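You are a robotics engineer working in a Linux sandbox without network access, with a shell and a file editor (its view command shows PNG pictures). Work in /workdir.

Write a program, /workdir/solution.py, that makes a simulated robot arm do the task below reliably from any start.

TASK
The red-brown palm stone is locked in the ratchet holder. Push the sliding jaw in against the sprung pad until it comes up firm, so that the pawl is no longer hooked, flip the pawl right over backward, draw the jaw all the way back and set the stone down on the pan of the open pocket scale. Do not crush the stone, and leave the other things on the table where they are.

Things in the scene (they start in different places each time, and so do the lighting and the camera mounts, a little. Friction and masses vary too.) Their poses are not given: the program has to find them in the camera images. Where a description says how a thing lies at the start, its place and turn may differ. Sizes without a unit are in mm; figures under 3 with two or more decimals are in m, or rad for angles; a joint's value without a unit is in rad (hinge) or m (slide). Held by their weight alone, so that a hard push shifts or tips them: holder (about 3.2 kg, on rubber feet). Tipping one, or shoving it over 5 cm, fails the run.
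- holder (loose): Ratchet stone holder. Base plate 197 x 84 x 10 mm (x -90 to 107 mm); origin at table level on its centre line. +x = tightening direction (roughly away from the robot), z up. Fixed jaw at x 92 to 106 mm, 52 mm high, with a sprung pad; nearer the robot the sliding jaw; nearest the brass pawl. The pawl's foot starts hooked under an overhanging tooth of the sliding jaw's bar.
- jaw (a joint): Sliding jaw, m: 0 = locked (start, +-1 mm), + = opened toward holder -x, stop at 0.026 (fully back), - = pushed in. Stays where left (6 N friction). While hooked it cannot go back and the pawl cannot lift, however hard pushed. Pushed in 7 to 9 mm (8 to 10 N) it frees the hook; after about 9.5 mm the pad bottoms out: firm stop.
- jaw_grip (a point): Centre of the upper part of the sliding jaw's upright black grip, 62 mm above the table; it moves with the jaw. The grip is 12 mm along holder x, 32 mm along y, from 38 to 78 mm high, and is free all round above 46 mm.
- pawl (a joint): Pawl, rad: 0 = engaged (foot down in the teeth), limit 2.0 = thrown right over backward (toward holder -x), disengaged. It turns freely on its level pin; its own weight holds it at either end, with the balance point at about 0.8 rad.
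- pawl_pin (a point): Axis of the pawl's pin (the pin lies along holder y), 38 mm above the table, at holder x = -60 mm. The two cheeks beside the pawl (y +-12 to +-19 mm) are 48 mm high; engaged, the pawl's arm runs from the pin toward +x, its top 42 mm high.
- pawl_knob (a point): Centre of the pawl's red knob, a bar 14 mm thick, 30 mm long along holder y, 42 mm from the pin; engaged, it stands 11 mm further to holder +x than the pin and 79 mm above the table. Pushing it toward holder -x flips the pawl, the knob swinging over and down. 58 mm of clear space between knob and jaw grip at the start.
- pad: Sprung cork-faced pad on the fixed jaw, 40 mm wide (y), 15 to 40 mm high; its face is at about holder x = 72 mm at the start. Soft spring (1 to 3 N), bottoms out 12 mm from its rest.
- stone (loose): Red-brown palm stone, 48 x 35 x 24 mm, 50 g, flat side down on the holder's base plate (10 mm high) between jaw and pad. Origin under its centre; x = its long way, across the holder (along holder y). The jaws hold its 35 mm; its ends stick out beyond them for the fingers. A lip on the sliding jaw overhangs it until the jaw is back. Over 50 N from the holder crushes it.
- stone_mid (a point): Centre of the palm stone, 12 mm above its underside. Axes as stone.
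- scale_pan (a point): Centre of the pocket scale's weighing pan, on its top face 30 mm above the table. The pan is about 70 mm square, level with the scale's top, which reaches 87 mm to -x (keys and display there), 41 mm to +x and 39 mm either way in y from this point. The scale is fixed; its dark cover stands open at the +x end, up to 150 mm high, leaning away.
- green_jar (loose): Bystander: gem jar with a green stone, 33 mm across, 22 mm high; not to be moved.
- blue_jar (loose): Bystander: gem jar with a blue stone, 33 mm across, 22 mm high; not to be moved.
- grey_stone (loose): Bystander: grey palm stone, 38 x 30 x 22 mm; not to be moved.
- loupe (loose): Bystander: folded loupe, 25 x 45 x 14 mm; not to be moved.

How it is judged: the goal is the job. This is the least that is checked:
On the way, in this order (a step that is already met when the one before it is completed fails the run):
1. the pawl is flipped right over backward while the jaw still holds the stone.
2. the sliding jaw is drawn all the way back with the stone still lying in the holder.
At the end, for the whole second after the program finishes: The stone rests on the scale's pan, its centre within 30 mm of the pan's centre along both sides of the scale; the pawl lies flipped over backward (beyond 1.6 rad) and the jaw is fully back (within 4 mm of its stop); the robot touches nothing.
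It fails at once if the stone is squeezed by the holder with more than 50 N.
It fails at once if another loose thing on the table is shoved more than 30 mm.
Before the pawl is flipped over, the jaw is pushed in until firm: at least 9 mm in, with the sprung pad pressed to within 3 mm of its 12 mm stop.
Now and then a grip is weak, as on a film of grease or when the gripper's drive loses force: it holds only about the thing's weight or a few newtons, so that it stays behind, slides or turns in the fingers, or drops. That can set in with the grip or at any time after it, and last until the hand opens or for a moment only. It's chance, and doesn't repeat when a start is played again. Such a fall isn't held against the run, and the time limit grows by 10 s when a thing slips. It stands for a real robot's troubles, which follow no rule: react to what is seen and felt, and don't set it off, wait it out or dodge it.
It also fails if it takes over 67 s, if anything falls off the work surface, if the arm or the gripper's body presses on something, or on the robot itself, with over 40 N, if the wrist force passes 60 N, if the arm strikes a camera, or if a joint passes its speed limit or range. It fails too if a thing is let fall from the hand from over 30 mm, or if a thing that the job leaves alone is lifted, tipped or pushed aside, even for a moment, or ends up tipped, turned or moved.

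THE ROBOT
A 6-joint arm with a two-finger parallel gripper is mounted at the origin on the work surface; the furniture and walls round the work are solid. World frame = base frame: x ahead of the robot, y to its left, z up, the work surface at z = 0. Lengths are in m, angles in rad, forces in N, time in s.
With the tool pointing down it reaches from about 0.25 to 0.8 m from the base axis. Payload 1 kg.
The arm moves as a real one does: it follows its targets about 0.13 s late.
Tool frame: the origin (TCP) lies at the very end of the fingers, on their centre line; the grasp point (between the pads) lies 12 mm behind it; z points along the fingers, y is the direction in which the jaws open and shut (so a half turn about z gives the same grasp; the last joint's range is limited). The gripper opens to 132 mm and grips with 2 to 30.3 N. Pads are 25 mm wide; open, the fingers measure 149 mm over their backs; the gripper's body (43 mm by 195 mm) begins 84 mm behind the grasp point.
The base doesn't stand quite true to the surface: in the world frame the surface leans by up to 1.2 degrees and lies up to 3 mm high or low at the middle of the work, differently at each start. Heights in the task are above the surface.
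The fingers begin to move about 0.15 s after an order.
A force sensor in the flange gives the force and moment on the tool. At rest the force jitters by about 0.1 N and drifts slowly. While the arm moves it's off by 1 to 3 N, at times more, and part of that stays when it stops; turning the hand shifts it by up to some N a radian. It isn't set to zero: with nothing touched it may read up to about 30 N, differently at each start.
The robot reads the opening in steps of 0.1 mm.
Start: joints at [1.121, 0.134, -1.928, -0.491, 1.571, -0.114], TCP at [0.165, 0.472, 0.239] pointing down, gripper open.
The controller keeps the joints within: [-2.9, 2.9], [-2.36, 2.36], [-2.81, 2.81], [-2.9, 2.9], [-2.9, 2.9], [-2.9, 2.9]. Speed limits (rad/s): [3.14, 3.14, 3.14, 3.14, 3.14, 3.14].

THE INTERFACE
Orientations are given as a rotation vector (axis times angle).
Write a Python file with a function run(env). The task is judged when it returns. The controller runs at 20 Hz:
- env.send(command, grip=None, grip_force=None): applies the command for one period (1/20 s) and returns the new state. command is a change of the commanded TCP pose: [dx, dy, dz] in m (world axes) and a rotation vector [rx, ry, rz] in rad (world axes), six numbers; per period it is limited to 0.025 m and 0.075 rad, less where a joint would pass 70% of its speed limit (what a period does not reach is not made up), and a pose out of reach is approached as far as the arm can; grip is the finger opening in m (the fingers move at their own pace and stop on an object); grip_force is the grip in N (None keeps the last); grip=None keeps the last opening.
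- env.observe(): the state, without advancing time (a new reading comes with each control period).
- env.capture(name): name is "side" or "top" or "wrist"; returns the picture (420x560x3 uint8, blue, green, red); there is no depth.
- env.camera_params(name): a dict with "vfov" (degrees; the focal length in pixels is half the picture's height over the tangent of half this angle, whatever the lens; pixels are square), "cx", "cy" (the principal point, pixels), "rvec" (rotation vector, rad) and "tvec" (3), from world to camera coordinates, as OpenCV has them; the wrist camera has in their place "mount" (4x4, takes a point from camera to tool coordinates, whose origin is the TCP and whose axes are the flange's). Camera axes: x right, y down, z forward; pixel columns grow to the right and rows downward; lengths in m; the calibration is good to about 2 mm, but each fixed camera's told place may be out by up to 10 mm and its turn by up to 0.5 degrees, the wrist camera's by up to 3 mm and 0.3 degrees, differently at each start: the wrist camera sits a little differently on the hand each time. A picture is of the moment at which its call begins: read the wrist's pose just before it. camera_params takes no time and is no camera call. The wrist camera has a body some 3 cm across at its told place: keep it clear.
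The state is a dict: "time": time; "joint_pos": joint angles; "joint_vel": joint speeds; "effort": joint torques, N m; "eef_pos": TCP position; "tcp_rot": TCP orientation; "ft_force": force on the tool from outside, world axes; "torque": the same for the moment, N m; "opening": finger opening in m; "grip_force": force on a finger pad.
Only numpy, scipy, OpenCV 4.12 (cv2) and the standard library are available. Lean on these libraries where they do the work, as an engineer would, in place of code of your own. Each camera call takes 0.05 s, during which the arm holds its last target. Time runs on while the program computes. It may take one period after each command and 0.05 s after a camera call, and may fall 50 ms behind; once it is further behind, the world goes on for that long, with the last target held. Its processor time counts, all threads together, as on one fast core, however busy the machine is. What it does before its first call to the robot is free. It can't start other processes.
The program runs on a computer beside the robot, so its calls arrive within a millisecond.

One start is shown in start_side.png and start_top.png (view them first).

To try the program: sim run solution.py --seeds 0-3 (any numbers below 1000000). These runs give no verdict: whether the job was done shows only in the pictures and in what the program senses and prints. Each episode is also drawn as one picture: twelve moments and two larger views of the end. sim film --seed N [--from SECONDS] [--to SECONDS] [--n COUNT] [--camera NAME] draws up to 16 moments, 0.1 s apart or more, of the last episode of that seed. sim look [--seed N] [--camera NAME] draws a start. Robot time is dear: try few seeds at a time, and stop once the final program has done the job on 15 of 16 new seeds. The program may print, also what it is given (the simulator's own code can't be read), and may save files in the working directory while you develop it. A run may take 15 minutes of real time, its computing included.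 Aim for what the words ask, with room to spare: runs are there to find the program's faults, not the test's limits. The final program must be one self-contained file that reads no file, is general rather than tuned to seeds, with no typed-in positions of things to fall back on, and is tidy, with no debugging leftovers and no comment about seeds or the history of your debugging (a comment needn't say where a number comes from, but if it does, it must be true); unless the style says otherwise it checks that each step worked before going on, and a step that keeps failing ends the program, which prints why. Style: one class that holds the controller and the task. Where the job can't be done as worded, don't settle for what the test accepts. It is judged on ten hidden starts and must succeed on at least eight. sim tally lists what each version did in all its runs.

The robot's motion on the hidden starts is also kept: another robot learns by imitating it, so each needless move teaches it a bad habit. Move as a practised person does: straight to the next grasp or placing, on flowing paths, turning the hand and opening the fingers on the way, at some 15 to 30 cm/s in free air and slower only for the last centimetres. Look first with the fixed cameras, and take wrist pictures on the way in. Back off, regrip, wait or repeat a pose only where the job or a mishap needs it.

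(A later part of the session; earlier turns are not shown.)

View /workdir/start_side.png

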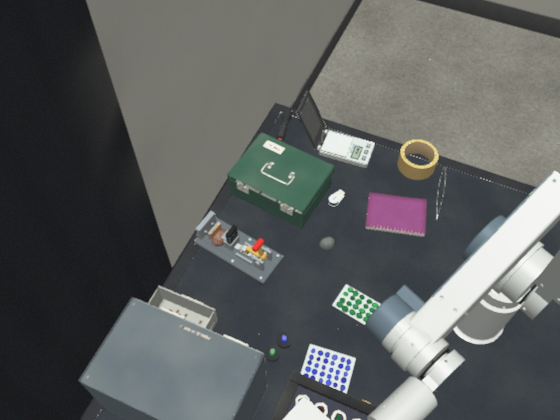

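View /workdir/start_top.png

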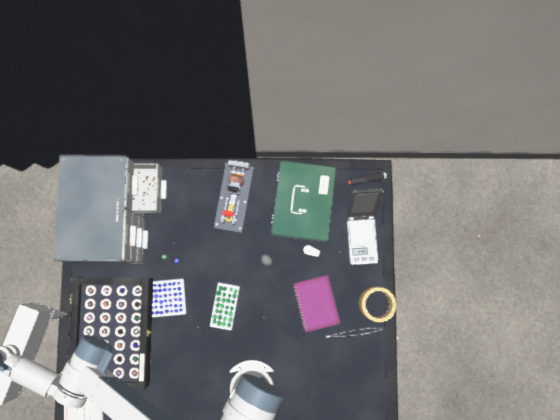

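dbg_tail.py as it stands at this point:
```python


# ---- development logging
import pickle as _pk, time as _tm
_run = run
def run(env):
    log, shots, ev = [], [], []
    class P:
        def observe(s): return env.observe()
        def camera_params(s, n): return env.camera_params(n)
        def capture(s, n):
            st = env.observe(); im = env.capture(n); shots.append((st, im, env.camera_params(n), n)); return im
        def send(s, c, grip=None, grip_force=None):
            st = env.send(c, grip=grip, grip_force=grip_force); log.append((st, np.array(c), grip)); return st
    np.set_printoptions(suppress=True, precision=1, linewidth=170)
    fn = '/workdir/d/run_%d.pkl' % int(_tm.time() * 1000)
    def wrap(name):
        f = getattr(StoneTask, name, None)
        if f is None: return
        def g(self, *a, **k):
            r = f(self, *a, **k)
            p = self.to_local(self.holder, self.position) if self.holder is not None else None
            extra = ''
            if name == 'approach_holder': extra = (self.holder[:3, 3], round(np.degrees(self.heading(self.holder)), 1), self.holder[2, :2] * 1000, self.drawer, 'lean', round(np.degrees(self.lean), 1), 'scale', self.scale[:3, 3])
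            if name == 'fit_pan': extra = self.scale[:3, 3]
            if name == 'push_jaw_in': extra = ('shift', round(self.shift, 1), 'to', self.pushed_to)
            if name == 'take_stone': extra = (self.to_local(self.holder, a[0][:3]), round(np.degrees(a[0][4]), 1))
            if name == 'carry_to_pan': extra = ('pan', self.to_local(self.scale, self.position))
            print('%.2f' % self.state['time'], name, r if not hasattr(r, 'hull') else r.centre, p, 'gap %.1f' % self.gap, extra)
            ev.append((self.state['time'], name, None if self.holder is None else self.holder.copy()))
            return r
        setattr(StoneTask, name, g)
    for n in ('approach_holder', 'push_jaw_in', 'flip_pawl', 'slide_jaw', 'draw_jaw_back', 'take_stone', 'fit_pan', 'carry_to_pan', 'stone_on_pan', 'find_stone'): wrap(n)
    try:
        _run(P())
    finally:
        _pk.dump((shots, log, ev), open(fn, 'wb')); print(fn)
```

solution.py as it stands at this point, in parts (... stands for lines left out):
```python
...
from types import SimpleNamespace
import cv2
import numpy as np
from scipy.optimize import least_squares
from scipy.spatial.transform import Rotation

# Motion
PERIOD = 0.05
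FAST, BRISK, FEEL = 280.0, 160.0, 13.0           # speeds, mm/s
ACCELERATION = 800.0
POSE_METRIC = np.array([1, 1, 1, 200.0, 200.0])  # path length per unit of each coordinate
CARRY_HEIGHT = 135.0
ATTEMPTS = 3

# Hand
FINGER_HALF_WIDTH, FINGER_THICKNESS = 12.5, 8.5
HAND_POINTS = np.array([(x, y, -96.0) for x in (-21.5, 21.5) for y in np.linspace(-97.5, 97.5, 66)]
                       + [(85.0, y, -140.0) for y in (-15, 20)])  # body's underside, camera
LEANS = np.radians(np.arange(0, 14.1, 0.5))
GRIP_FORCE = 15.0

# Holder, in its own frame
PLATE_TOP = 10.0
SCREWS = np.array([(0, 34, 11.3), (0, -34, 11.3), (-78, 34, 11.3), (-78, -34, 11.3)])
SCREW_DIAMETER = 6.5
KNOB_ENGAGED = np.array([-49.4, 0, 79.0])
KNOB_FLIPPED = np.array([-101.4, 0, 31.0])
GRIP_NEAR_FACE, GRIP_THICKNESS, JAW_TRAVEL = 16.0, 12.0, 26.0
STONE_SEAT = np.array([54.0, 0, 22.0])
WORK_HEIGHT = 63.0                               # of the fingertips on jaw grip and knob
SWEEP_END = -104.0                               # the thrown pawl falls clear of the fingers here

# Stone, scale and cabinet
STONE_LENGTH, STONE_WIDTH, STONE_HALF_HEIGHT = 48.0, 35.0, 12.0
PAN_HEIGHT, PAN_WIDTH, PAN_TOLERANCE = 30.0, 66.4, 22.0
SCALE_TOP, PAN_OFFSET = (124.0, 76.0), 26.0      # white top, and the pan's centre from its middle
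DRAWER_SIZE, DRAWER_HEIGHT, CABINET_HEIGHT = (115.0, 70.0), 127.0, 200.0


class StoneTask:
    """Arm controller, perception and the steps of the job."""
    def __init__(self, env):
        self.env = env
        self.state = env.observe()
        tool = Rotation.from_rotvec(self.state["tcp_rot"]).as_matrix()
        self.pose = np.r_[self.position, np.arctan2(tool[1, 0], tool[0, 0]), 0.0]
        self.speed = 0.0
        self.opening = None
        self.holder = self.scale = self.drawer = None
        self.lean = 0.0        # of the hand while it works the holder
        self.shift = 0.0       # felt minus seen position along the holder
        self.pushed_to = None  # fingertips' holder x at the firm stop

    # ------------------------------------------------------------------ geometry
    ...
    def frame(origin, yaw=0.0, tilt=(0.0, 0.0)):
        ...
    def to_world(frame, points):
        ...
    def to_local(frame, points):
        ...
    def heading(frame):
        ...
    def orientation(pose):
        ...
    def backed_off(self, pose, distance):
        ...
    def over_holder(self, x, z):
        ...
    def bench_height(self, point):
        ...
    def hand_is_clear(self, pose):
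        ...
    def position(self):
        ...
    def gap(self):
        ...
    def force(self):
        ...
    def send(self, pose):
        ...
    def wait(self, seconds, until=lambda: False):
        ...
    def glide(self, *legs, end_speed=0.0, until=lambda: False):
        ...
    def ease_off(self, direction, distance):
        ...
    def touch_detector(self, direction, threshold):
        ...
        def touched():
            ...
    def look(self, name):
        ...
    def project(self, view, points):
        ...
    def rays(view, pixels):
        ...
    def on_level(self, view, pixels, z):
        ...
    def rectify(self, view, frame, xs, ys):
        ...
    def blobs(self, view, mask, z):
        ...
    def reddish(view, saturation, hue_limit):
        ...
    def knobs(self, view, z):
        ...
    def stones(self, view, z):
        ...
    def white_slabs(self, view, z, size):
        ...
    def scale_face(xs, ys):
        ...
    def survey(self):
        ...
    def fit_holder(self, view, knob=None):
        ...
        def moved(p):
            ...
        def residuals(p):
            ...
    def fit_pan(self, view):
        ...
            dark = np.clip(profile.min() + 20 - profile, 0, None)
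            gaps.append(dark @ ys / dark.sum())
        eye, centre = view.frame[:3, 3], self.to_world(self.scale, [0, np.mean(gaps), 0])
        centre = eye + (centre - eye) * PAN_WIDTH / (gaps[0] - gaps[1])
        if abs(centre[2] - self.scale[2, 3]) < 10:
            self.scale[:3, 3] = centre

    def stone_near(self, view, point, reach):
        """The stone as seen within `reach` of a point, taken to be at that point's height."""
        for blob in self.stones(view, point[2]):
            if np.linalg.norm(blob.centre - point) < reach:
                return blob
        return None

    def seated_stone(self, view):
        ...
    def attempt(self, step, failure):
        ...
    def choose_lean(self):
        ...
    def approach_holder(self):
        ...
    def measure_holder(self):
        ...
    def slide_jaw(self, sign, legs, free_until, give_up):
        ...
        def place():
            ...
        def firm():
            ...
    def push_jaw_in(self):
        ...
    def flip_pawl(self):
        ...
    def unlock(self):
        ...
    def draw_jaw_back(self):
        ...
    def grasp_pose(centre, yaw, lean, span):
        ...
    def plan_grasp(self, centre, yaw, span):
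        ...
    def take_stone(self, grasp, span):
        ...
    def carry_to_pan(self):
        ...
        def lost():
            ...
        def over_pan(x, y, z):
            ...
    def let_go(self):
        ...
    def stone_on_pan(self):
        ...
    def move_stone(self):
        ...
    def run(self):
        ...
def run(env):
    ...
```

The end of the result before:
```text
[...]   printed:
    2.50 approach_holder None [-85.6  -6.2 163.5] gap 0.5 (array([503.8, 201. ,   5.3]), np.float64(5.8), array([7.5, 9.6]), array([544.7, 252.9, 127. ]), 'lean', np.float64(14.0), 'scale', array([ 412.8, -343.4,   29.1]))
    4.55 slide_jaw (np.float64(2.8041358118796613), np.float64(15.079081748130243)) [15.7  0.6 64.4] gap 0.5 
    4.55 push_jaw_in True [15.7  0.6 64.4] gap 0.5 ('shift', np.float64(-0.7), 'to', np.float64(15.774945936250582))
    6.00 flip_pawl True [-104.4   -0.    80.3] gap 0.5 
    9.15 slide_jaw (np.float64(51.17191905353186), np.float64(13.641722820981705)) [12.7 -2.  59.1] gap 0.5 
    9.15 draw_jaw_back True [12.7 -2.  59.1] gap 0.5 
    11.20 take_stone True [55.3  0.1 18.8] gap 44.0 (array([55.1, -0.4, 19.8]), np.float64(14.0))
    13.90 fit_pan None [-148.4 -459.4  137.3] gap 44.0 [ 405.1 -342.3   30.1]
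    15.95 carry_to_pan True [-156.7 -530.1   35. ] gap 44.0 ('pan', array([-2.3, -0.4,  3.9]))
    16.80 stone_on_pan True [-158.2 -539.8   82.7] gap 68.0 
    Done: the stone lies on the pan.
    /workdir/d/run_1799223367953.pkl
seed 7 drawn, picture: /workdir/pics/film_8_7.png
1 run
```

```bash
cd /workdir; cat > view.py <<'E'
import pickle,sys,glob,cv2,numpy as np
from scipy.spatial.transform import Rotation as Rot
fs=sorted(glob.glob('d/run_*'))[-int(sys.argv[1]):]
rows=[]
for fn in fs:
    shots,log,ev=pickle.load(open(fn,'rb'))
    ims=[cv2.resize(s[1],None,fx=.64,fy=.64,interpolation=cv2.INTER_AREA) for s in shots[1:]]; ims+=[ims[0]*0]*(-len(ims)%5)
    for i in range(0,len(ims),5): rows.append(np.hstack(ims[i:i+5]))
    W=rows[-1].shape[1]; P=np.full((300,W,3),255,np.uint8)
    t=np.array([l[0]['time'] for l in log]); F=np.array([l[0]['ft_force'] for l in log]); F-=np.median(F[50:60],0); p=np.array([l[0]['eef_pos'] for l in log])*1000
    v=np.r_[0,np.linalg.norm(np.diff(p,axis=0),axis=1)/np.diff(t)]
    X=t/t[-1]*(W-1)
    for y in range(-20,41,10): cv2.line(P,(0,200-y*5),(W,200-y*5),(220,)*3); cv2.putText(P,str(y),(0,200-y*5),0,.4,(0,0,0))
    for s in range(int(t[-1])+1): x=int(s/t[-1]*W); cv2.line(P,(x,0),(x,300),(220,)*3); cv2.putText(P,str(s),(x,295),0,.4,(0,0,0))
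    for y,c in((F[:,0],(0,0,255)),(F[:,1],(0,160,0)),(F[:,2],(255,0,0)),(v/10,(0,0,0)),([l[0]['opening']*300 for l in log],(255,0,255)),([l[0]['grip_force'] for l in log],(0,180,255))):
        cv2.polylines(P,[np.c_[X,200-np.array(y)*5].astype(np.int32)],False,c,1,cv2.LINE_AA)
    rows.append(P)
cv2.imwrite('c.png',np.vstack(rows))
E
python3 view.py 2
```

View /workdir/c.png

View /workdir/pics/film_8_7.png

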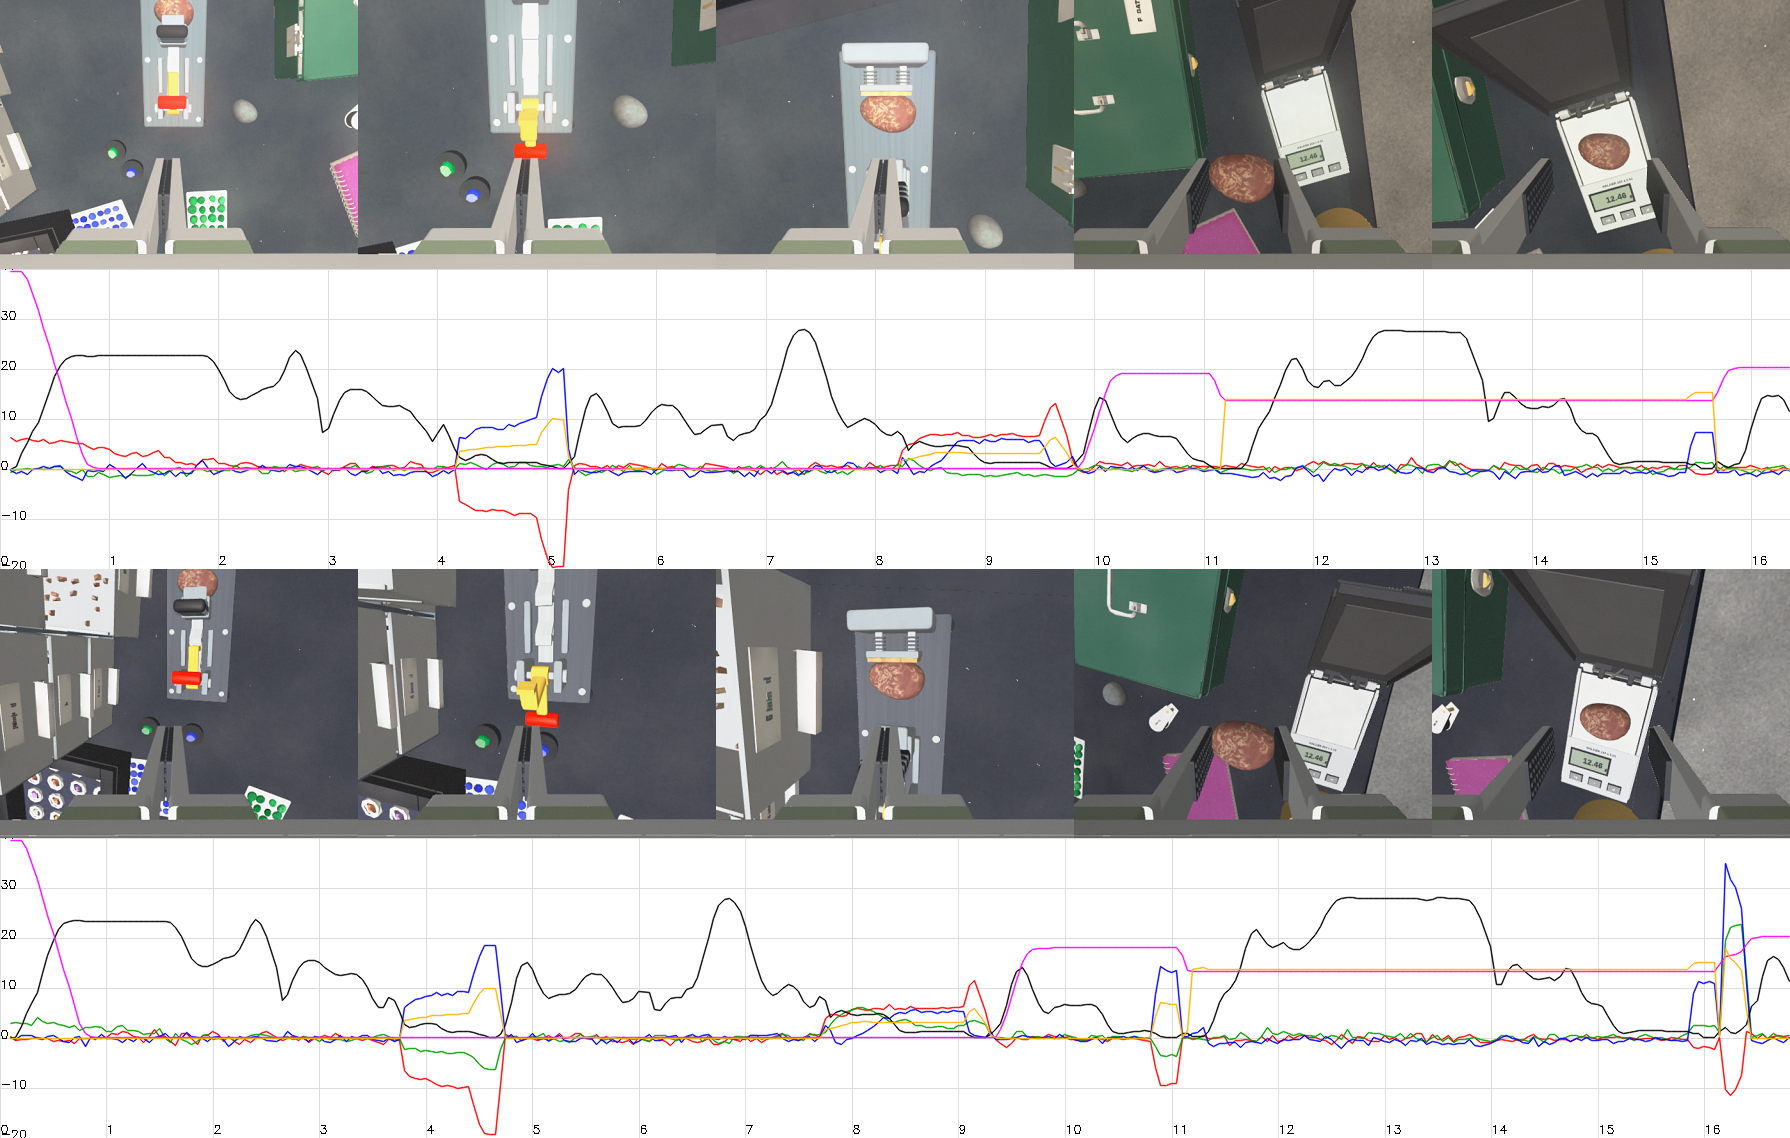

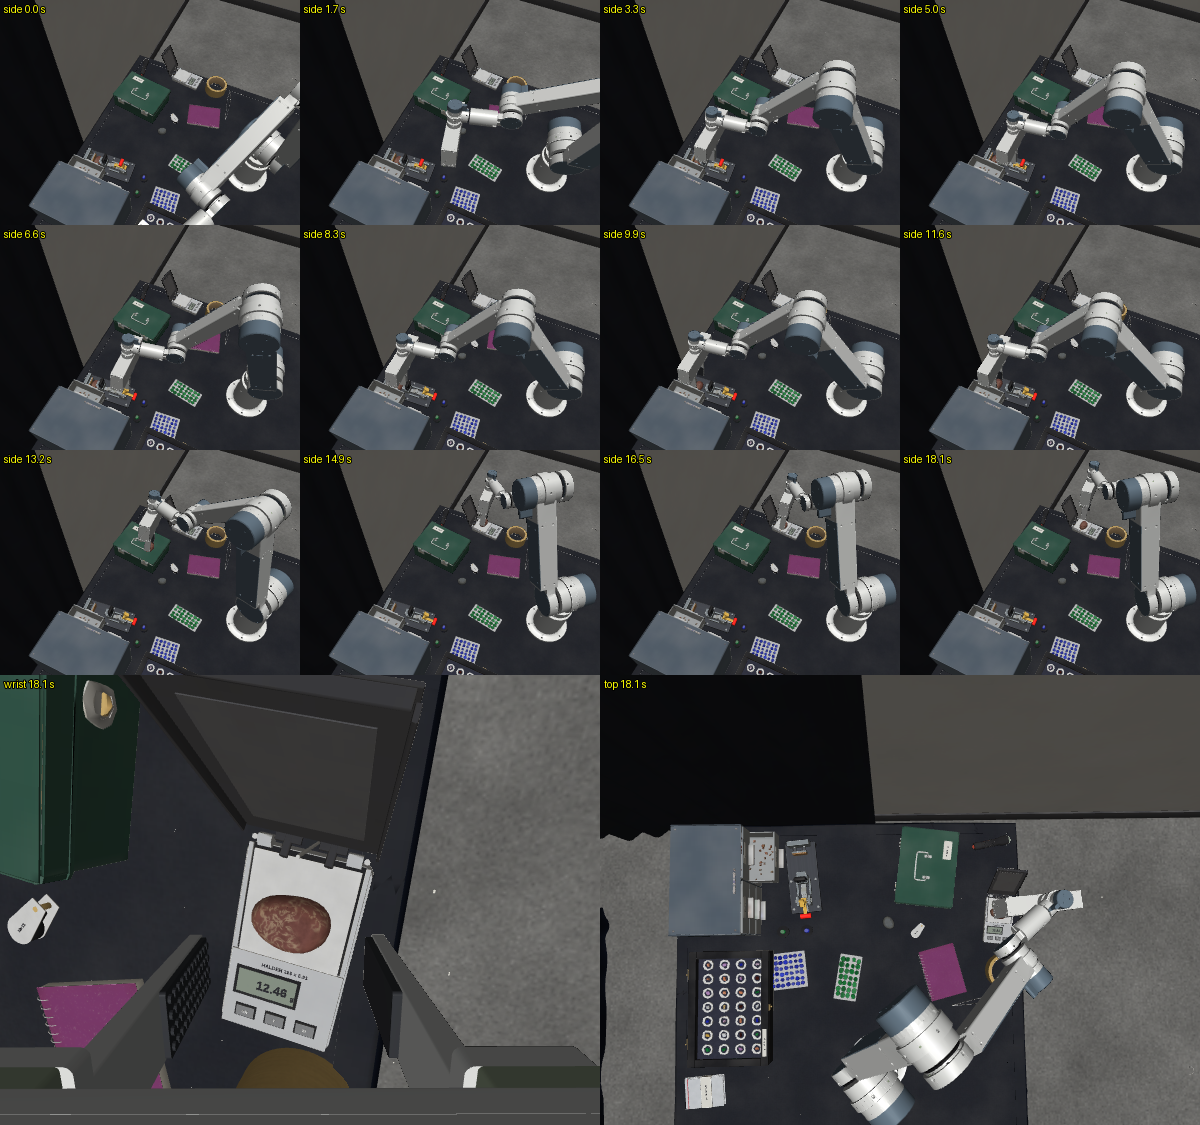

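```bash
cd /workdir; python3 - <<'E'
s=open('solution.py').read()
s=s.replace("30.0, 66.4, 22.0","30.0, 67.5, 24.0")
s=s.replace("CARRY_HEIGHT = 135.0\nATTEMPTS = 3","CARRY_HEIGHT, SEARCH_HEIGHT = 135.0, 170.0       # of the fingertips above the bench\nDOWN = np.array([0, 0, -1.0])\nATTEMPTS = 4")
s=s.replace("LEANS = np","CAMERA_AHEAD = 67.0\nLEANS = np")
s=s.replace("""        self.pushed_to = None  # fingertips' holder x at the firm stop
""","""        self.pushed_to = None  # fingertips' holder x at the firm stop
        self.blocked_yaws = []  # at which the fingers did not get down beside the stone
""")
a=s.index("    def stone_near(self")
s=s[:a]+'''    def stone_at(self, view, frame, point, reach):
        """The stone's centre, if it is seen at its true size within `reach` of a frame's point."""
        expected = self.to_world(frame, point)
        for blob in self.stones(view, expected[2]):
            offset = self.to_local(frame, blob.centre) - point
            if np.abs(offset[:2]).max() < reach and abs(blob.length - STONE_LENGTH) < 6:
                return blob.centre
        return None

    def sight_stone(self, view):
        """The stone in a wrist picture, placed at the distance its size suggests, or None."""
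        eye = view.frame[:3, 3]
        for blob in self.stones(view, self.bench_height(eye) + 45):
            centre = eye + (blob.centre - eye) * STONE_LENGTH / blob.length
            whole = np.all((blob.hull > 1) & (blob.hull < np.array(view.image.shape[1::-1]) - 2))
            if whole and -25 < centre[2] - self.bench_height(centre) < 135:
                blob.centre = centre
                return blob
        return None

    def triangulate(self, sightings):
        """The point seen at (view, pixel) pairs, or None if they disagree."""
        start = self.on_level(*sightings[0], 0.0)
        fit = least_squares(lambda point: np.concatenate([self.project(view, point) - pixel
                                                          for view, pixel in sightings]), start, method="lm")
        return fit.x if np.abs(fit.fun).max() < 2.5 else None

    # ---------------------------------------------------------------- the holder

    def choose_lean(self):
        """The least lean that keeps the hand off cabinet and drawer all along the holder."""
        seat = self.to_world(self.holder, STONE_SEAT)
        for lean in LEANS:
            self.lean = lean
            poses = [self.over_holder(x, WORK_HEIGHT - 7) for x in (SWEEP_END, 0, 60)]
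            poses.append(self.grasp_pose(seat, self.heading(self.holder), lean, STONE_LENGTH))
            if all(map(self.hand_is_clear, poses)):
                break

    def approach_holder(self):
        """Swing round the cabinet, closing the fingers, and measure the holder on the way in."""
        self.choose_lean()
        self.opening = 0.0
        lookout = self.over_holder(-65, 150)
        swing = lookout.copy()
        swing[:2] *= 1 - 80 / np.linalg.norm(lookout[:2])
        swing[2] = self.pose[2]
        self.glide((swing, FAST, 120), (lookout, BRISK, 0), end_speed=BRISK)

        rough = self.to_world(self.holder, KNOB_ENGAGED)
        self.attempt(self.measure_holder, "the wrist camera cannot make out the holder")

        # The top camera's error at the holder also holds for the other things it found.
        error = self.to_world(self.holder, KNOB_ENGAGED) - rough
        self.scale[:2, 3] += error[:2]
        self.scale[2, 3] = self.bench_height(self.scale[:3, 3]) + PAN_HEIGHT
        if self.drawer is not None:
            self.drawer[:2] += error[:2]
        self.choose_lean()

    def measure_holder(self):
        if self.fit_holder(self.look("wrist"), KNOB_ENGAGED):
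            return True
        self.glide((self.pose + np.r_[self.holder[:3, :3] @ [-8, -10, 0], 0, 0], BRISK, 0))
        self.wait(0.2)
        return False

    def slide_jaw(self, sign, legs, earliest_stop):
        """Follow legs that end in sliding the jaw (+1 in, -1 back) until it stops firmly.

        Returns the fingertips' holder x at first contact (None without one) and at the end.
        """
        direction = sign * self.holder[:3, 0]
        idle, loads, contact = [self.force], [], None

        def place():
            return self.to_local(self.holder, self.position) - [self.shift, 0, 0]

        def firm():
            nonlocal contact
            force = self.force - np.median(idle[-8:], axis=0)
            load, (x, _, z) = -force @ direction, place()
            if contact is None and load > 3 and z < WORK_HEIGHT + 12:
                contact = x
            if contact is None:
                idle.append(self.force)
                return np.linalg.norm(force) > 25
            loads.append(load)
            return load > 22 or (sign * (x - earliest_stop) > 0 and load - np.median(loads[-10:]) > 3)

        self.glide(*legs, until=firm)
        end = place()[0]
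        self.ease_off(direction, 0.0)
        return contact, end

    def push_jaw_in(self):
        """Dip between knob and grip and push the jaw in until it comes up firm."""
        face = GRIP_NEAR_FACE - FINGER_HALF_WIDTH
        legs = [(self.over_holder(-12, WORK_HEIGHT + 2), BRISK, 14),
                (self.over_holder(face - 3, WORK_HEIGHT + 1), 70, 0),
                (self.over_holder(face + 6, WORK_HEIGHT), 28, 0),
                (self.over_holder(face + 19, WORK_HEIGHT - 1), FEEL, 0)]
        if self.to_local(self.holder, self.position)[2] > 90:
            legs.insert(0, (self.over_holder(-16, 108), BRISK, 25))
        contact, end = self.slide_jaw(1, legs, face + 6)
        if contact is None:
            return False
        if self.pushed_to is None and abs(contact - face) < 6:
            self.shift = contact - face
            end -= self.shift
        self.pushed_to = end
        return end - face > 9

    def flip_pawl(self):
        """Sweep the knob over backward, rise behind the thrown pawl and see where it lies."""
        back = -self.holder[:3, 0]
        self.glide((self.over_holder(-25, WORK_HEIGHT + 2), 130, 0), end_speed=90)
        if self.glide((self.over_holder(-45, WORK_HEIGHT + 2), 90, 0),
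                      (self.over_holder(SWEEP_END, WORK_HEIGHT + 2), 130, 12),
                      (self.over_holder(SWEEP_END, 90), 130, 0),
                      end_speed=100, until=self.touch_detector(back, 8)):
            self.ease_off(back, 5.0)
            return False
        view = self.look("wrist")
        self.fit_holder(view)
        flipped = self.to_world(self.holder, KNOB_FLIPPED)
        if any(np.linalg.norm(blob.centre - flipped) < 14 for blob in self.knobs(view, flipped[2])):
            return True
        self.glide((self.over_holder(SWEEP_END, 108), BRISK, 0))
        self.wait(0.2)
        return False

    def unlock(self):
        self.attempt(self.push_jaw_in, "the jaw does not go in far enough")
        return self.flip_pawl()

    def draw_jaw_back(self):
        """Reach over the grip and draw the jaw back to its stop."""
        behind = self.pushed_to + GRIP_THICKNESS + 2 * FINGER_HALF_WIDTH + 7
        stop = GRIP_NEAR_FACE + GRIP_THICKNESS - JAW_TRAVEL + FINGER_HALF_WIDTH
        # The pull runs slightly downhill, so that friction holds the holder down.
        legs = [(self.over_holder(behind, WORK_HEIGHT + 1), 130, 6),
                (self.over_holder(stop + 2.5, WORK_HEIGHT - 5), 55, 0),
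                (self.over_holder(stop - 6, WORK_HEIGHT - 7), FEEL, 0)]
        if self.to_local(self.holder, self.position)[0] < -50:
            legs = [(self.over_holder(SWEEP_END, 110), 130, 20), (self.over_holder(behind, 100), FAST, 20)] + legs
        contact, end = self.slide_jaw(-1, legs, stop + 5)
        return contact is not None and end < stop + 2.5

    # ----------------------------------------------------------------- the stone

    @staticmethod
    def grasp_pose(centre, yaw, lean, span):
        """Hand pose about the stone: fingertips low, the lower one still off the support."""
        depth = min(7.0, STONE_HALF_HEIGHT - 0.5 - (span / 2 + 6 + FINGER_THICKNESS) * abs(np.sin(lean)))
        side = np.array([-np.sin(yaw), np.cos(yaw), 0]) * depth * np.tan(lean)
        return np.r_[centre + side + DOWN * depth, yaw, lean]

    def clear_grasp(self, centre, yaw, span):
        """The most upright grasp at this yaw that leaves the hand clear, or None."""
        for lean in np.c_[LEANS, -LEANS].ravel():
            pose = self.grasp_pose(centre, yaw, lean, span)
            if self.hand_is_clear(pose):
                return pose
        return None

    def plan_seated_grasp(self, centre):
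        """Take the stone by its ends, keeping the fingers off the sprung pad."""
        x, y, z = self.to_local(self.holder, centre)
        centre = self.to_world(self.holder, [min(x, STONE_SEAT[0]) + self.shift, y, z])
        yaw = self.heading(self.holder)
        pose = self.clear_grasp(centre, yaw, STONE_LENGTH)
        if pose is None:
            pose = self.grasp_pose(centre, yaw, LEANS[-1], STONE_LENGTH)
        return SimpleNamespace(pose=pose, span=STONE_LENGTH, centre=centre, speed=70.0)

    def plan_free_grasp(self, view, stone, centre):
        """Of the grasps round a fallen stone, the one with the barest ground under the fingers."""
        best, lowest = None, np.inf
        for turn in np.radians(np.arange(0, 180, 15)):
            span = np.hypot(STONE_WIDTH * np.cos(turn), STONE_LENGTH * np.sin(turn))
            yaw = (stone.angle + turn + np.pi / 2) % np.pi - np.pi / 2
            clutter = 0.0
            for side in (1, -1):
                ground = self.rectify(view, self.frame(centre, yaw), np.arange(-15.0, 16),
                                      side * (span / 2 + np.arange(3.0, 21)))
                slopes = np.gradient(cv2.GaussianBlur(ground.astype(np.float32), (0, 0), 1.0))
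                clutter += np.mean(np.hypot(*slopes) > 3)
            cost = (6 * clutter + abs(np.sin(2 * turn)) + 0.2 * abs(np.sin(turn)) + 0.2 * abs(yaw - self.pose[3])
                    + 3 * sum(abs(np.sin(yaw - blocked)) < 0.4 for blocked in self.blocked_yaws))
            pose = self.clear_grasp(centre, yaw, span) if cost < lowest else None
            if pose is not None and cost + 4 * abs(pose[4]) < lowest:
                best = SimpleNamespace(pose=pose, span=span, centre=centre, speed=30.0)
                lowest = cost + 4 * abs(pose[4])
        if best is None:
            raise RuntimeError("the stone lies where the hand cannot get at it")
        return best

    def hover(self, point, behind):
        """Bring the camera, at a safe height, `behind` short of straight above a point."""
        yaw = np.clip(self.pose[3], -0.7, 0.7)
        height = self.bench_height(point) + SEARCH_HEIGHT
        spot = point[:2] - (CAMERA_AHEAD + behind) * np.array([np.cos(yaw), np.sin(yaw)])
        legs = [(np.r_[spot, height, yaw, 0.0], FAST, 0)]
        if self.pose[2] < height - 45:
            legs.insert(0, (self.backed_off(self.pose, height - 20 - self.pose[2]), FAST, 25))
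        self.glide(*legs)
        self.wait(0.15)
        return self.look("wrist")

    def spot_stone(self, view):
        """Roughly where a fallen stone lies, by whichever camera shows it."""
        for attempt in range(ATTEMPTS):
            stone = self.sight_stone(view)
            if stone is not None:
                return stone.centre
            for name in ("top", "side"):
                for blob in self.stones(self.look(name), self.bench_height(self.position) + 30):
                    if abs(blob.length - STONE_LENGTH) < 14 and 220 < np.linalg.norm(blob.centre[:2]) < 780:
                        return blob.centre
            # The arm may be hiding it: look again from a point along the way it was carried.
            share = (0.5, 0.1, 0.9, 0.5)[attempt]
            view = self.hover(self.holder[:3, 3] * (1 - share) + self.scale[:3, 3] * share, 50)
        raise RuntimeError("the stone is nowhere to be seen")

    def find_fallen_stone(self, view):
        """Locate the stone from two sides and plan its grasp. None if it was still moving."""
        rough, sightings = self.spot_stone(view), []
        for behind in (-60, 5):
            view = self.hover(rough, behind)
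            stone = self.sight_stone(view)
            if stone is None:
                return None
            rough = stone.centre
            sightings.append((view, stone.pixel))
        centre = self.triangulate(sightings)
        return None if centre is None else self.plan_free_grasp(view, stone, centre)

    def take_stone(self, grasp):
        """Come down along the fingers, opening them on the way, and close on the stone."""
        pose = grasp.pose
        # A leaning hand has no depth to spare, so its lower finger feels for the support.
        leaning = abs(pose[4]) > np.radians(4)
        self.opening = grasp.span + (12 if leaning else 16)
        above = max(40.0, self.pose[2] - pose[2] - 25)
        self.glide((self.backed_off(pose, above), BRISK, 15), (self.backed_off(pose, 28), BRISK, 0),
                   end_speed=grasp.speed)
        if self.gap < self.opening - 8:
            self.wait(1.0, until=lambda: self.gap > self.opening - 3)
        last = (self.backed_off(pose, -5), FEEL, 0) if leaning else (pose, 25, 0)
        if self.glide((self.backed_off(pose, 4), grasp.speed, 0), last, until=self.touch_detector(DOWN, 3)):
            self.ease_off(DOWN, 0.5)
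            if self.position[2] > pose[2] + 6:
                self.blocked_yaws.append(pose[3])
                return False
        self.opening = 0.0
        self.wait(0.2)
        self.wait(0.5, until=lambda: self.state["grip_force"] > 0.8 * GRIP_FORCE)
        return self.gap > 20

    def carry_to_pan(self, grasp):
        """Lift the stone over to the scale and lower it until it touches. False if it is lost."""
        def lost():
            return self.gap < 15

        height = self.position[2] - grasp.centre[2] + STONE_HALF_HEIGHT
        heading = self.heading(self.scale)
        attitude = [np.clip(self.pose[3], heading - 0.3, heading + 0.3), self.pose[4]]

        def over_pan(x, y, z):
            return np.r_[self.to_world(self.scale, [x, y, z]), attitude]

        rise = max(self.bench_height(self.pose[:3]) + CARRY_HEIGHT - self.pose[2], 45)
        side = np.clip(self.to_local(self.scale, self.position)[1], -45, 45)
        if self.glide((self.backed_off(self.pose, 10), 70, 0), (self.backed_off(self.pose, rise), FAST, 60),
                      (over_pan(-22, side, CARRY_HEIGHT - PAN_HEIGHT), FAST, 0), end_speed=BRISK, until=lost):
            return False
        self.fit_pan(self.look("wrist"))
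        if self.glide((over_pan(-2, 0, 85), BRISK, 40), (over_pan(-2, 0, height + 22), BRISK, 0),
                      end_speed=70, until=lost):
            return False
        touched = self.touch_detector(DOWN, 2.5)
        if not self.glide((over_pan(-2, 0, height + 4), 70, 0), (over_pan(-2, 0, height - 14), FEEL, 0),
                          until=lambda: touched() or lost()):
            raise RuntimeError("the pan is not felt where it was seen")
        # Opening lowers a leaning hand's lower fingertip.
        self.ease_off(DOWN, 0.5 + 7 * abs(np.sin(self.pose[4])))
        return True

    def let_go(self, rise):
        """Open the fingers and withdraw along them."""
        self.opening = STONE_LENGTH + 8
        self.wait(1.0, until=lambda: self.gap > STONE_LENGTH + 1)
        self.glide((self.backed_off(self.pose, rise), BRISK, 0))

    def deliver_stone(self):
        """Bring the stone to the pan, from the holder or from wherever it slips to."""
        for attempt in range(ATTEMPTS + 2):
            view = self.look("wrist")
            if self.stone_at(view, self.scale, [0, 0, STONE_HALF_HEIGHT], PAN_TOLERANCE) is not None:
                return
            if attempt > ATTEMPTS:
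                break
            seated = self.stone_at(view, self.holder, STONE_SEAT, 16)
            grasp = self.find_fallen_stone(view) if seated is None else self.plan_seated_grasp(seated)
            if grasp is None:
                continue
            if not self.take_stone(grasp):
                self.let_go(45)
            elif self.carry_to_pan(grasp):
                self.let_go(60)
            else:
                print("The stone slipped out of the fingers.")
                self.opening = STONE_LENGTH + 16
                self.wait(0.5)
        raise RuntimeError("the stone could not be brought to the pan")

    # ------------------------------------------------------------------- the job

    @staticmethod
    def attempt(step, failure):
        if not any(step() for _ in range(ATTEMPTS)):
            raise RuntimeError(failure)

    def run(self):
        self.attempt(self.survey, "the top camera does not show both holder and scale")
        self.approach_holder()
        self.attempt(self.unlock, "the pawl does not flip over")
        self.attempt(self.draw_jaw_back, "the jaw does not come all the way back")
        self.deliver_stone()


def run(env):
    try:
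        StoneTask(env).run()
        print("Done: the stone lies on the pan.")
    except RuntimeError as error:
        print(f"Stopped: {error}.")
'''
open('solution.py','w').write(s)
t=open('dbg_tail.py').read()
t=t.replace("(self.to_local(self.holder, a[0][:3]), round(np.degrees(a[0][4]), 1))","(self.to_local(self.holder, a[0].pose[:3]), np.degrees(a[0].pose[3:]))")
t=t.replace("'stone_on_pan', 'find_stone'","'let_go', 'spot_stone', 'triangulate'").replace("'slide_jaw', ","").replace("round(np.degrees(self.heading(self.holder)), 1)","'%.1f'%np.degrees(self.heading(self.holder))").replace("round(np.degrees(self.lean), 1)","'%.1f'%np.degrees(self.lean)").replace("('shift', round(self.shift, 1), 'to', self.pushed_to)","'shift %.1f to %.1f'%(self.shift,self.pushed_to or 0)")
t=t.replace("'gap %.1f' % self.gap, extra)","'gap %.1f' % self.gap, *(extra if isinstance(extra,tuple) else [extra]))")
open('dbg_tail.py','w').write(t)
E
cat solution.py dbg_tail.py > dbg.py; for s in 32 18 43 46; do sim run dbg.py --seeds $s; done; python3 view.py 4
```

View /workdir/c.png

```text
seed 32: ran (17.12 s, 0.07 s of it while the program computed)
  peaks (forces smoothed over 0.04 s; joint_speed as a share of its limit): {'wrist_N': 24.02, 'joint_speed': 0.28}
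  printed:
    2.58 approach_holder None [-77.9  11.5 166.1] gap 0.5 [493.2 203.    0.3] 2.9 [6.2 1.2] [548.2 254.1 127. ] lean 14.0 scale [ 411.3 -324.5   29.1]
    4.42 push_jaw_in True [13.7  0.8 64.8] gap 0.5 shift -2.6 to 15.9
    5.88 flip_pawl True [-105.8   -0.    77.6] gap 0.5 
    8.93 draw_jaw_back True [11.1 -1.9 59.1] gap 0.5 
    10.78 take_stone True [51.3  1.  20.2] gap 43.9 [51.1  0.9 19.8] [ 2.9 14. ]
    13.38 fit_pan None [-122.1 -453.3  138.4] gap 43.9 [ 404.2 -324.5   29.1]
    14.97 carry_to_pan True [-116.2 -523.    40.4] gap 43.9 pan [-1.2 -0.6 10.4]
    15.78 let_go None [-117.3 -534.3   93.6] gap 55.9 
    Done: the stone lies on the pan.
    /workdir/d/run_1799223563896.pkl
seed 32 drawn, picture: /workdir/pics/film_9_32.png
1 run
seed 18: ran (17.9 s)
  peaks (forces smoothed over 0.04 s; joint_speed as a share of its limit): {'wrist_N': 34.51, 'joint_speed': 0.24}
  printed:
    2.80 approach_holder None [-72.1  -3.5 162.3] gap 0.5 [522.3 185.5   4. ] -24.0 [14.8  6.8] [541.4 252.4 127. ] lean 14.0 scale [ 407.8 -309.    32.1]
    4.90 push_jaw_in True [16.   1.5 64.2] gap 0.5 shift -0.1 to 15.8
    6.35 flip_pawl True [-103.9    0.4   77.7] gap 0.5 
    9.40 draw_jaw_back True [13.6  0.1 58.8] gap 0.5 
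    11.35 take_stone True [54.1 -0.7 15.2] gap 45.6 [53.8 -1.  16.9] [-24.    9.5]
    13.85 fit_pan None [  55.8 -441.9  138.5] gap 45.3 [ 403.9 -314.1   33.9]
    15.75 carry_to_pan True [  94.  -505.4   33.5] gap 45.3 pan [-1.5 -0.3  1.6]
    16.55 let_go None [  95.1 -512.8   86.3] gap 55.9 
    Done: the stone lies on the pan.
    /workdir/d/run_1799223614041.pkl
seed 18 drawn, picture: /workdir/pics/film_10_18.png
1 run
seed 43: ran (16.75 s)
  peaks (forces smoothed over 0.04 s; joint_speed as a share of its limit): {'wrist_N': 25.08, 'joint_speed': 0.25}
  printed:
    2.65 approach_holder None [-81.4  10.9 166.1] gap 0.5 [499.8 137.2  -0.1] 40.5 [ -1.6 -12.8] [547.7 258.6 127. ] lean 7.5 scale [ 455.4 -311.    34.4]
    4.35 push_jaw_in True [12.2 -1.1 65.3] gap 0.5 shift -4.0 to 15.9
    5.80 flip_pawl True [-106.3   -0.4   76.3] gap 0.5 
    8.80 draw_jaw_back True [10.6  1.3 59.4] gap 0.5 
    10.35 take_stone True [50.8 -2.7 16.2] gap 44.9 [50.  -2.7 15. ] [40.5  3.5]
    12.85 fit_pan None [-280.7 -251.4  135.7] gap 44.9 [ 452.9 -313.5   34.4]
    14.60 carry_to_pan True [-327.9 -312.8   34.2] gap 44.9 pan [-0.8  0.2  5.7]
    15.40 let_go None [-330.5 -313.5   88.3] gap 55.9 
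    Done: the stone lies on the pan.
    /workdir/d/run_1799223660634.pkl
seed 43 drawn, picture: /workdir/pics/film_11_43.png
1 run
seed 46: ran (16.75 s)
  peaks (forces smoothed over 0.04 s; joint_speed as a share of its limit): {'wrist_N': 27.21, 'joint_speed': 0.28}
  printed:
    3.05 approach_holder None [-81.3 -10.2 168. ] gap 0.5 [526.6  26.4  -1.8] -11.0 [  5.2 -13.6] [545.5 253.5 127. ] lean 0.0 scale [ 449.6 -335.3   33.1]
    4.80 push_jaw_in True [12.7  0.8 65.6] gap 0.5 shift -2.5 to 14.9
    6.20 flip_pawl True [-105.4    0.    78.2] gap 0.5 
    9.20 draw_jaw_back True [10.9 -1.7 59.3] gap 0.5 
    10.75 take_stone True [51.7 -3.2 16. ] gap 45.4 [51.5 -3.7 14.9] [-11.   0.]
    12.80 fit_pan None [ -17.5 -298.6  137.1] gap 45.4 [ 447.4 -336.    33.9]
    14.60 carry_to_pan True [  -9.4 -371.1   35.1] gap 45.4 pan [-1.3  0.4  4.2]
    15.40 let_go None [ -11.4 -370.7   88.8] gap 55.9 
    Done: the stone lies on the pan.
    /workdir/d/run_1799223708582.pkl
seed 46 drawn, picture: /workdir/pics/film_12_46.png
1 run
```

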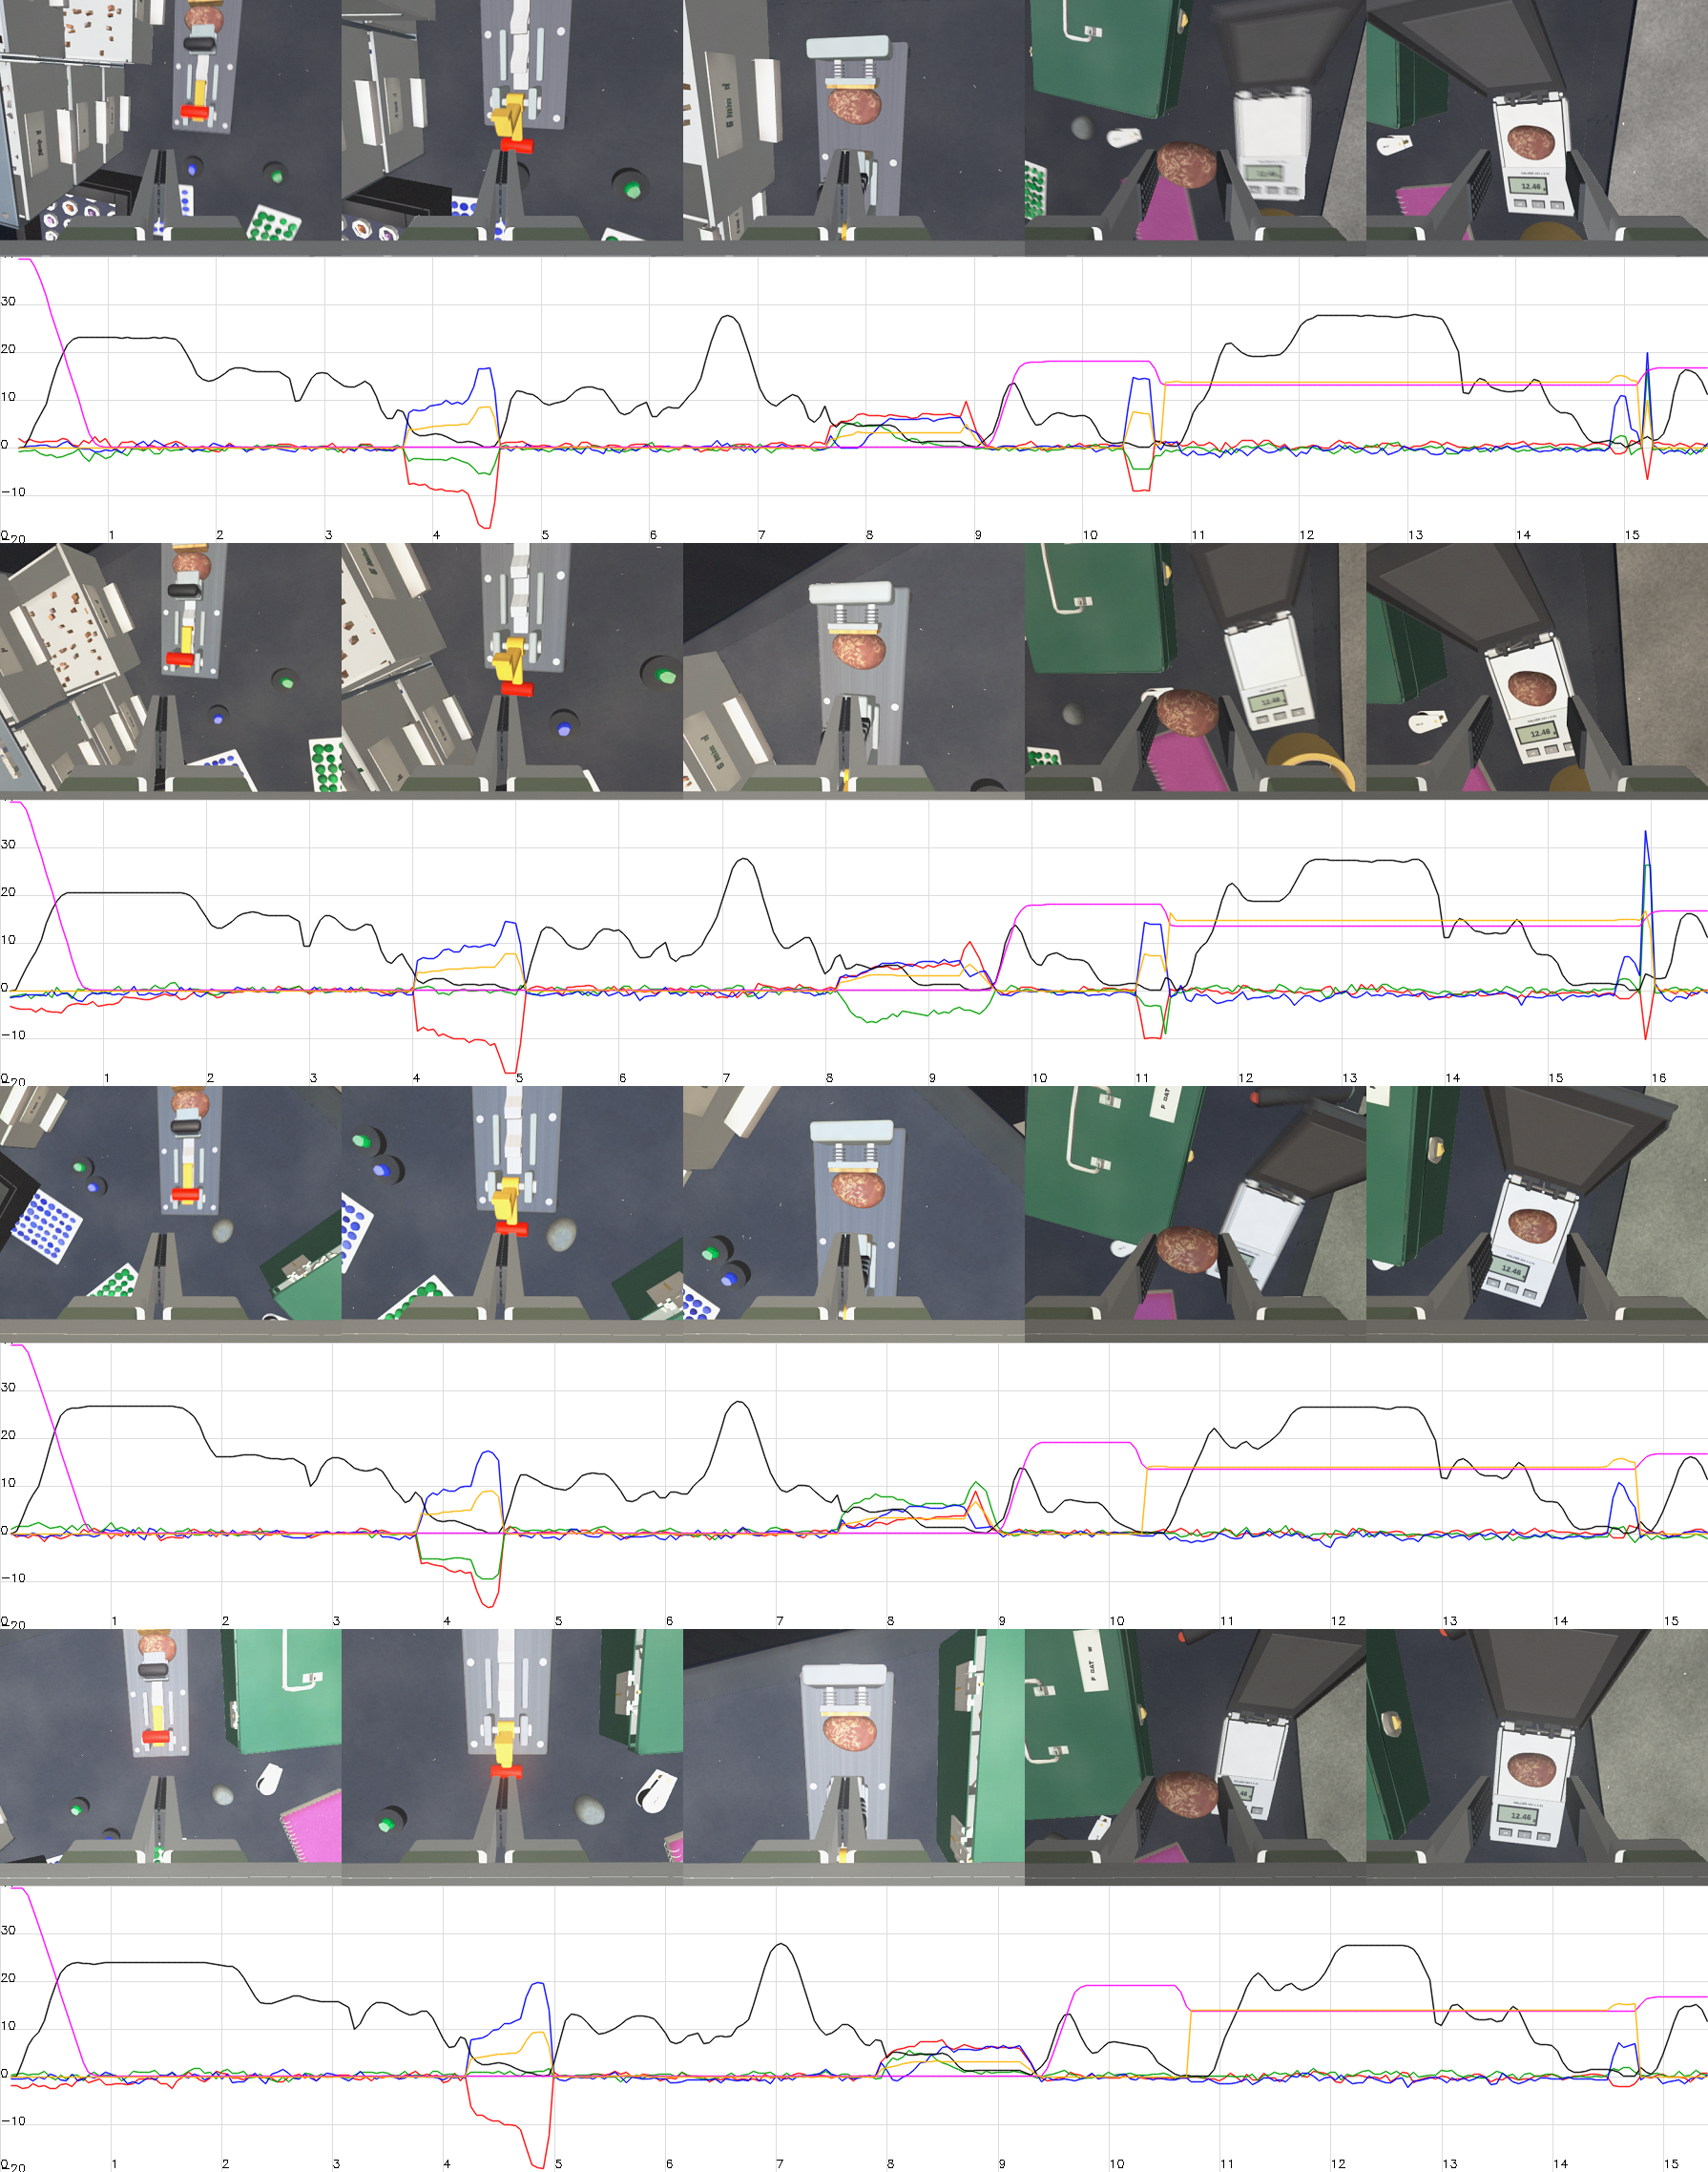

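```bash
cd /workdir; python3 - <<'E'
import pickle,glob,numpy as np,cv2
np.set_printoptions(suppress=True,precision=1,linewidth=150)
fs=sorted(glob.glob('d/run_*'))
for fn in fs[-2:]:
    shots,log,ev=pickle.load(open(fn,'rb')); H=[e for e in ev if e[1]=='draw_jaw_back'][0]; t=H[0]; H=H[2]
    f0=np.median([l[0]['ft_force'] for l in log if t-2.3<l[0]['time']<t-1.7],0)
    for s,c,g in log:
        if t-.6<s['time']<t+.3: print('%.2f'%s['time'],(s['eef_pos']*1000-H[:3,3])@H[:3,:3],(s['ft_force']-f0)@H[:3,:3],round(s['grip_force'],1))
    s=shots[3][0]; print('shot',s['time'],(s['ft_force']-f0)@H[:3,:3])
E
```

```text
8.25 [16.8  1.8 60.4] [6.  1.8 5.5] 3.1
8.30 [15.9  1.8 60.2] [6.  1.5 5.5] 3.1
8.35 [15.2  1.7 60.1] [5.9 2.3 5.2] 3.1
8.40 [14.6  1.6 60. ] [6.1 2.  5. ] 3.1
8.45 [14.   1.6 59.9] [6.4 1.8 5.1] 3.1
8.50 [13.4  1.5 59.7] [6.4 1.8 5. ] 3.1
8.55 [12.8  1.5 59.6] [5.9 1.4 5.5] 3.1
8.60 [12.2  1.4 59.5] [6.4 1.5 5.6] 3.1
8.65 [11.6  1.4 59.4] [6.2 1.4 5.7] 3.1
8.70 [11.   1.3 59.2] [6.5 1.7 5.2] 3.1
8.75 [10.7  1.3 59.3] [10.3  2.4  3.1] 5.3
8.80 [10.6  1.3 59.4] [13.5  1.8  0.8] 6.7
8.90 [10.7  1.2 59.3] [7.9 4.  1.1] 4.0
8.95 [10.8  0.8 59.1] [3.5 2.5 1.3] 1.8
9.00 [10.9 -0.1 58.5] [1.  0.3 0.1] 0.5
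9.05 [11.7 -1.1 57.7] [-0.1 -0.6 -0.9] 0.0
9.10 [14.9 -2.  57.2] [-0.5 -0.3 -0.1] 0.0
shot 8.8 [13.5  1.8  0.8]
8.65 [17.6 -1.1 60.8] [5.9 2.1 5.8] 3.0
8.70 [17.  -1.2 60.7] [6.4 1.7 5.7] 3.0
8.75 [16.4 -1.2 60.6] [6.1 2.1 5.6] 3.1
8.80 [15.8 -1.3 60.5] [5.8 1.6 5.6] 3.1
8.85 [15.2 -1.3 60.3] [5.9 1.1 5.7] 3.1
8.90 [14.6 -1.4 60.1] [5.6 1.8 6.3] 3.1
8.95 [14.  -1.5 60. ] [6.1 1.5 6.3] 3.1
9.00 [13.4 -1.5 59.9] [6.  1.5 6. ] 3.1
9.05 [12.7 -1.5 59.7] [6.  1.5 6.5] 3.1
9.10 [12.1 -1.6 59.6] [5.9 1.6 5.8] 3.1
9.15 [11.5 -1.6 59.4] [5.9 1.8 6.2] 3.1
9.20 [10.9 -1.7 59.3] [5.7 1.5 6.6] 3.0
9.30 [10.9 -1.7 59. ] [2.7 0.5 2.9] 1.4
9.35 [10.9 -1.8 58.3] [ 0.5 -0.5  0.5] 0.4
9.40 [11.1 -1.8 57.3] [-0.3 -0.5 -1. ] 0.0
9.45 [12.8 -1.6 56.5] [-0.9 -0.3 -0.1] 0.0
shot 9.2 [5.7 1.5 6.6]
```

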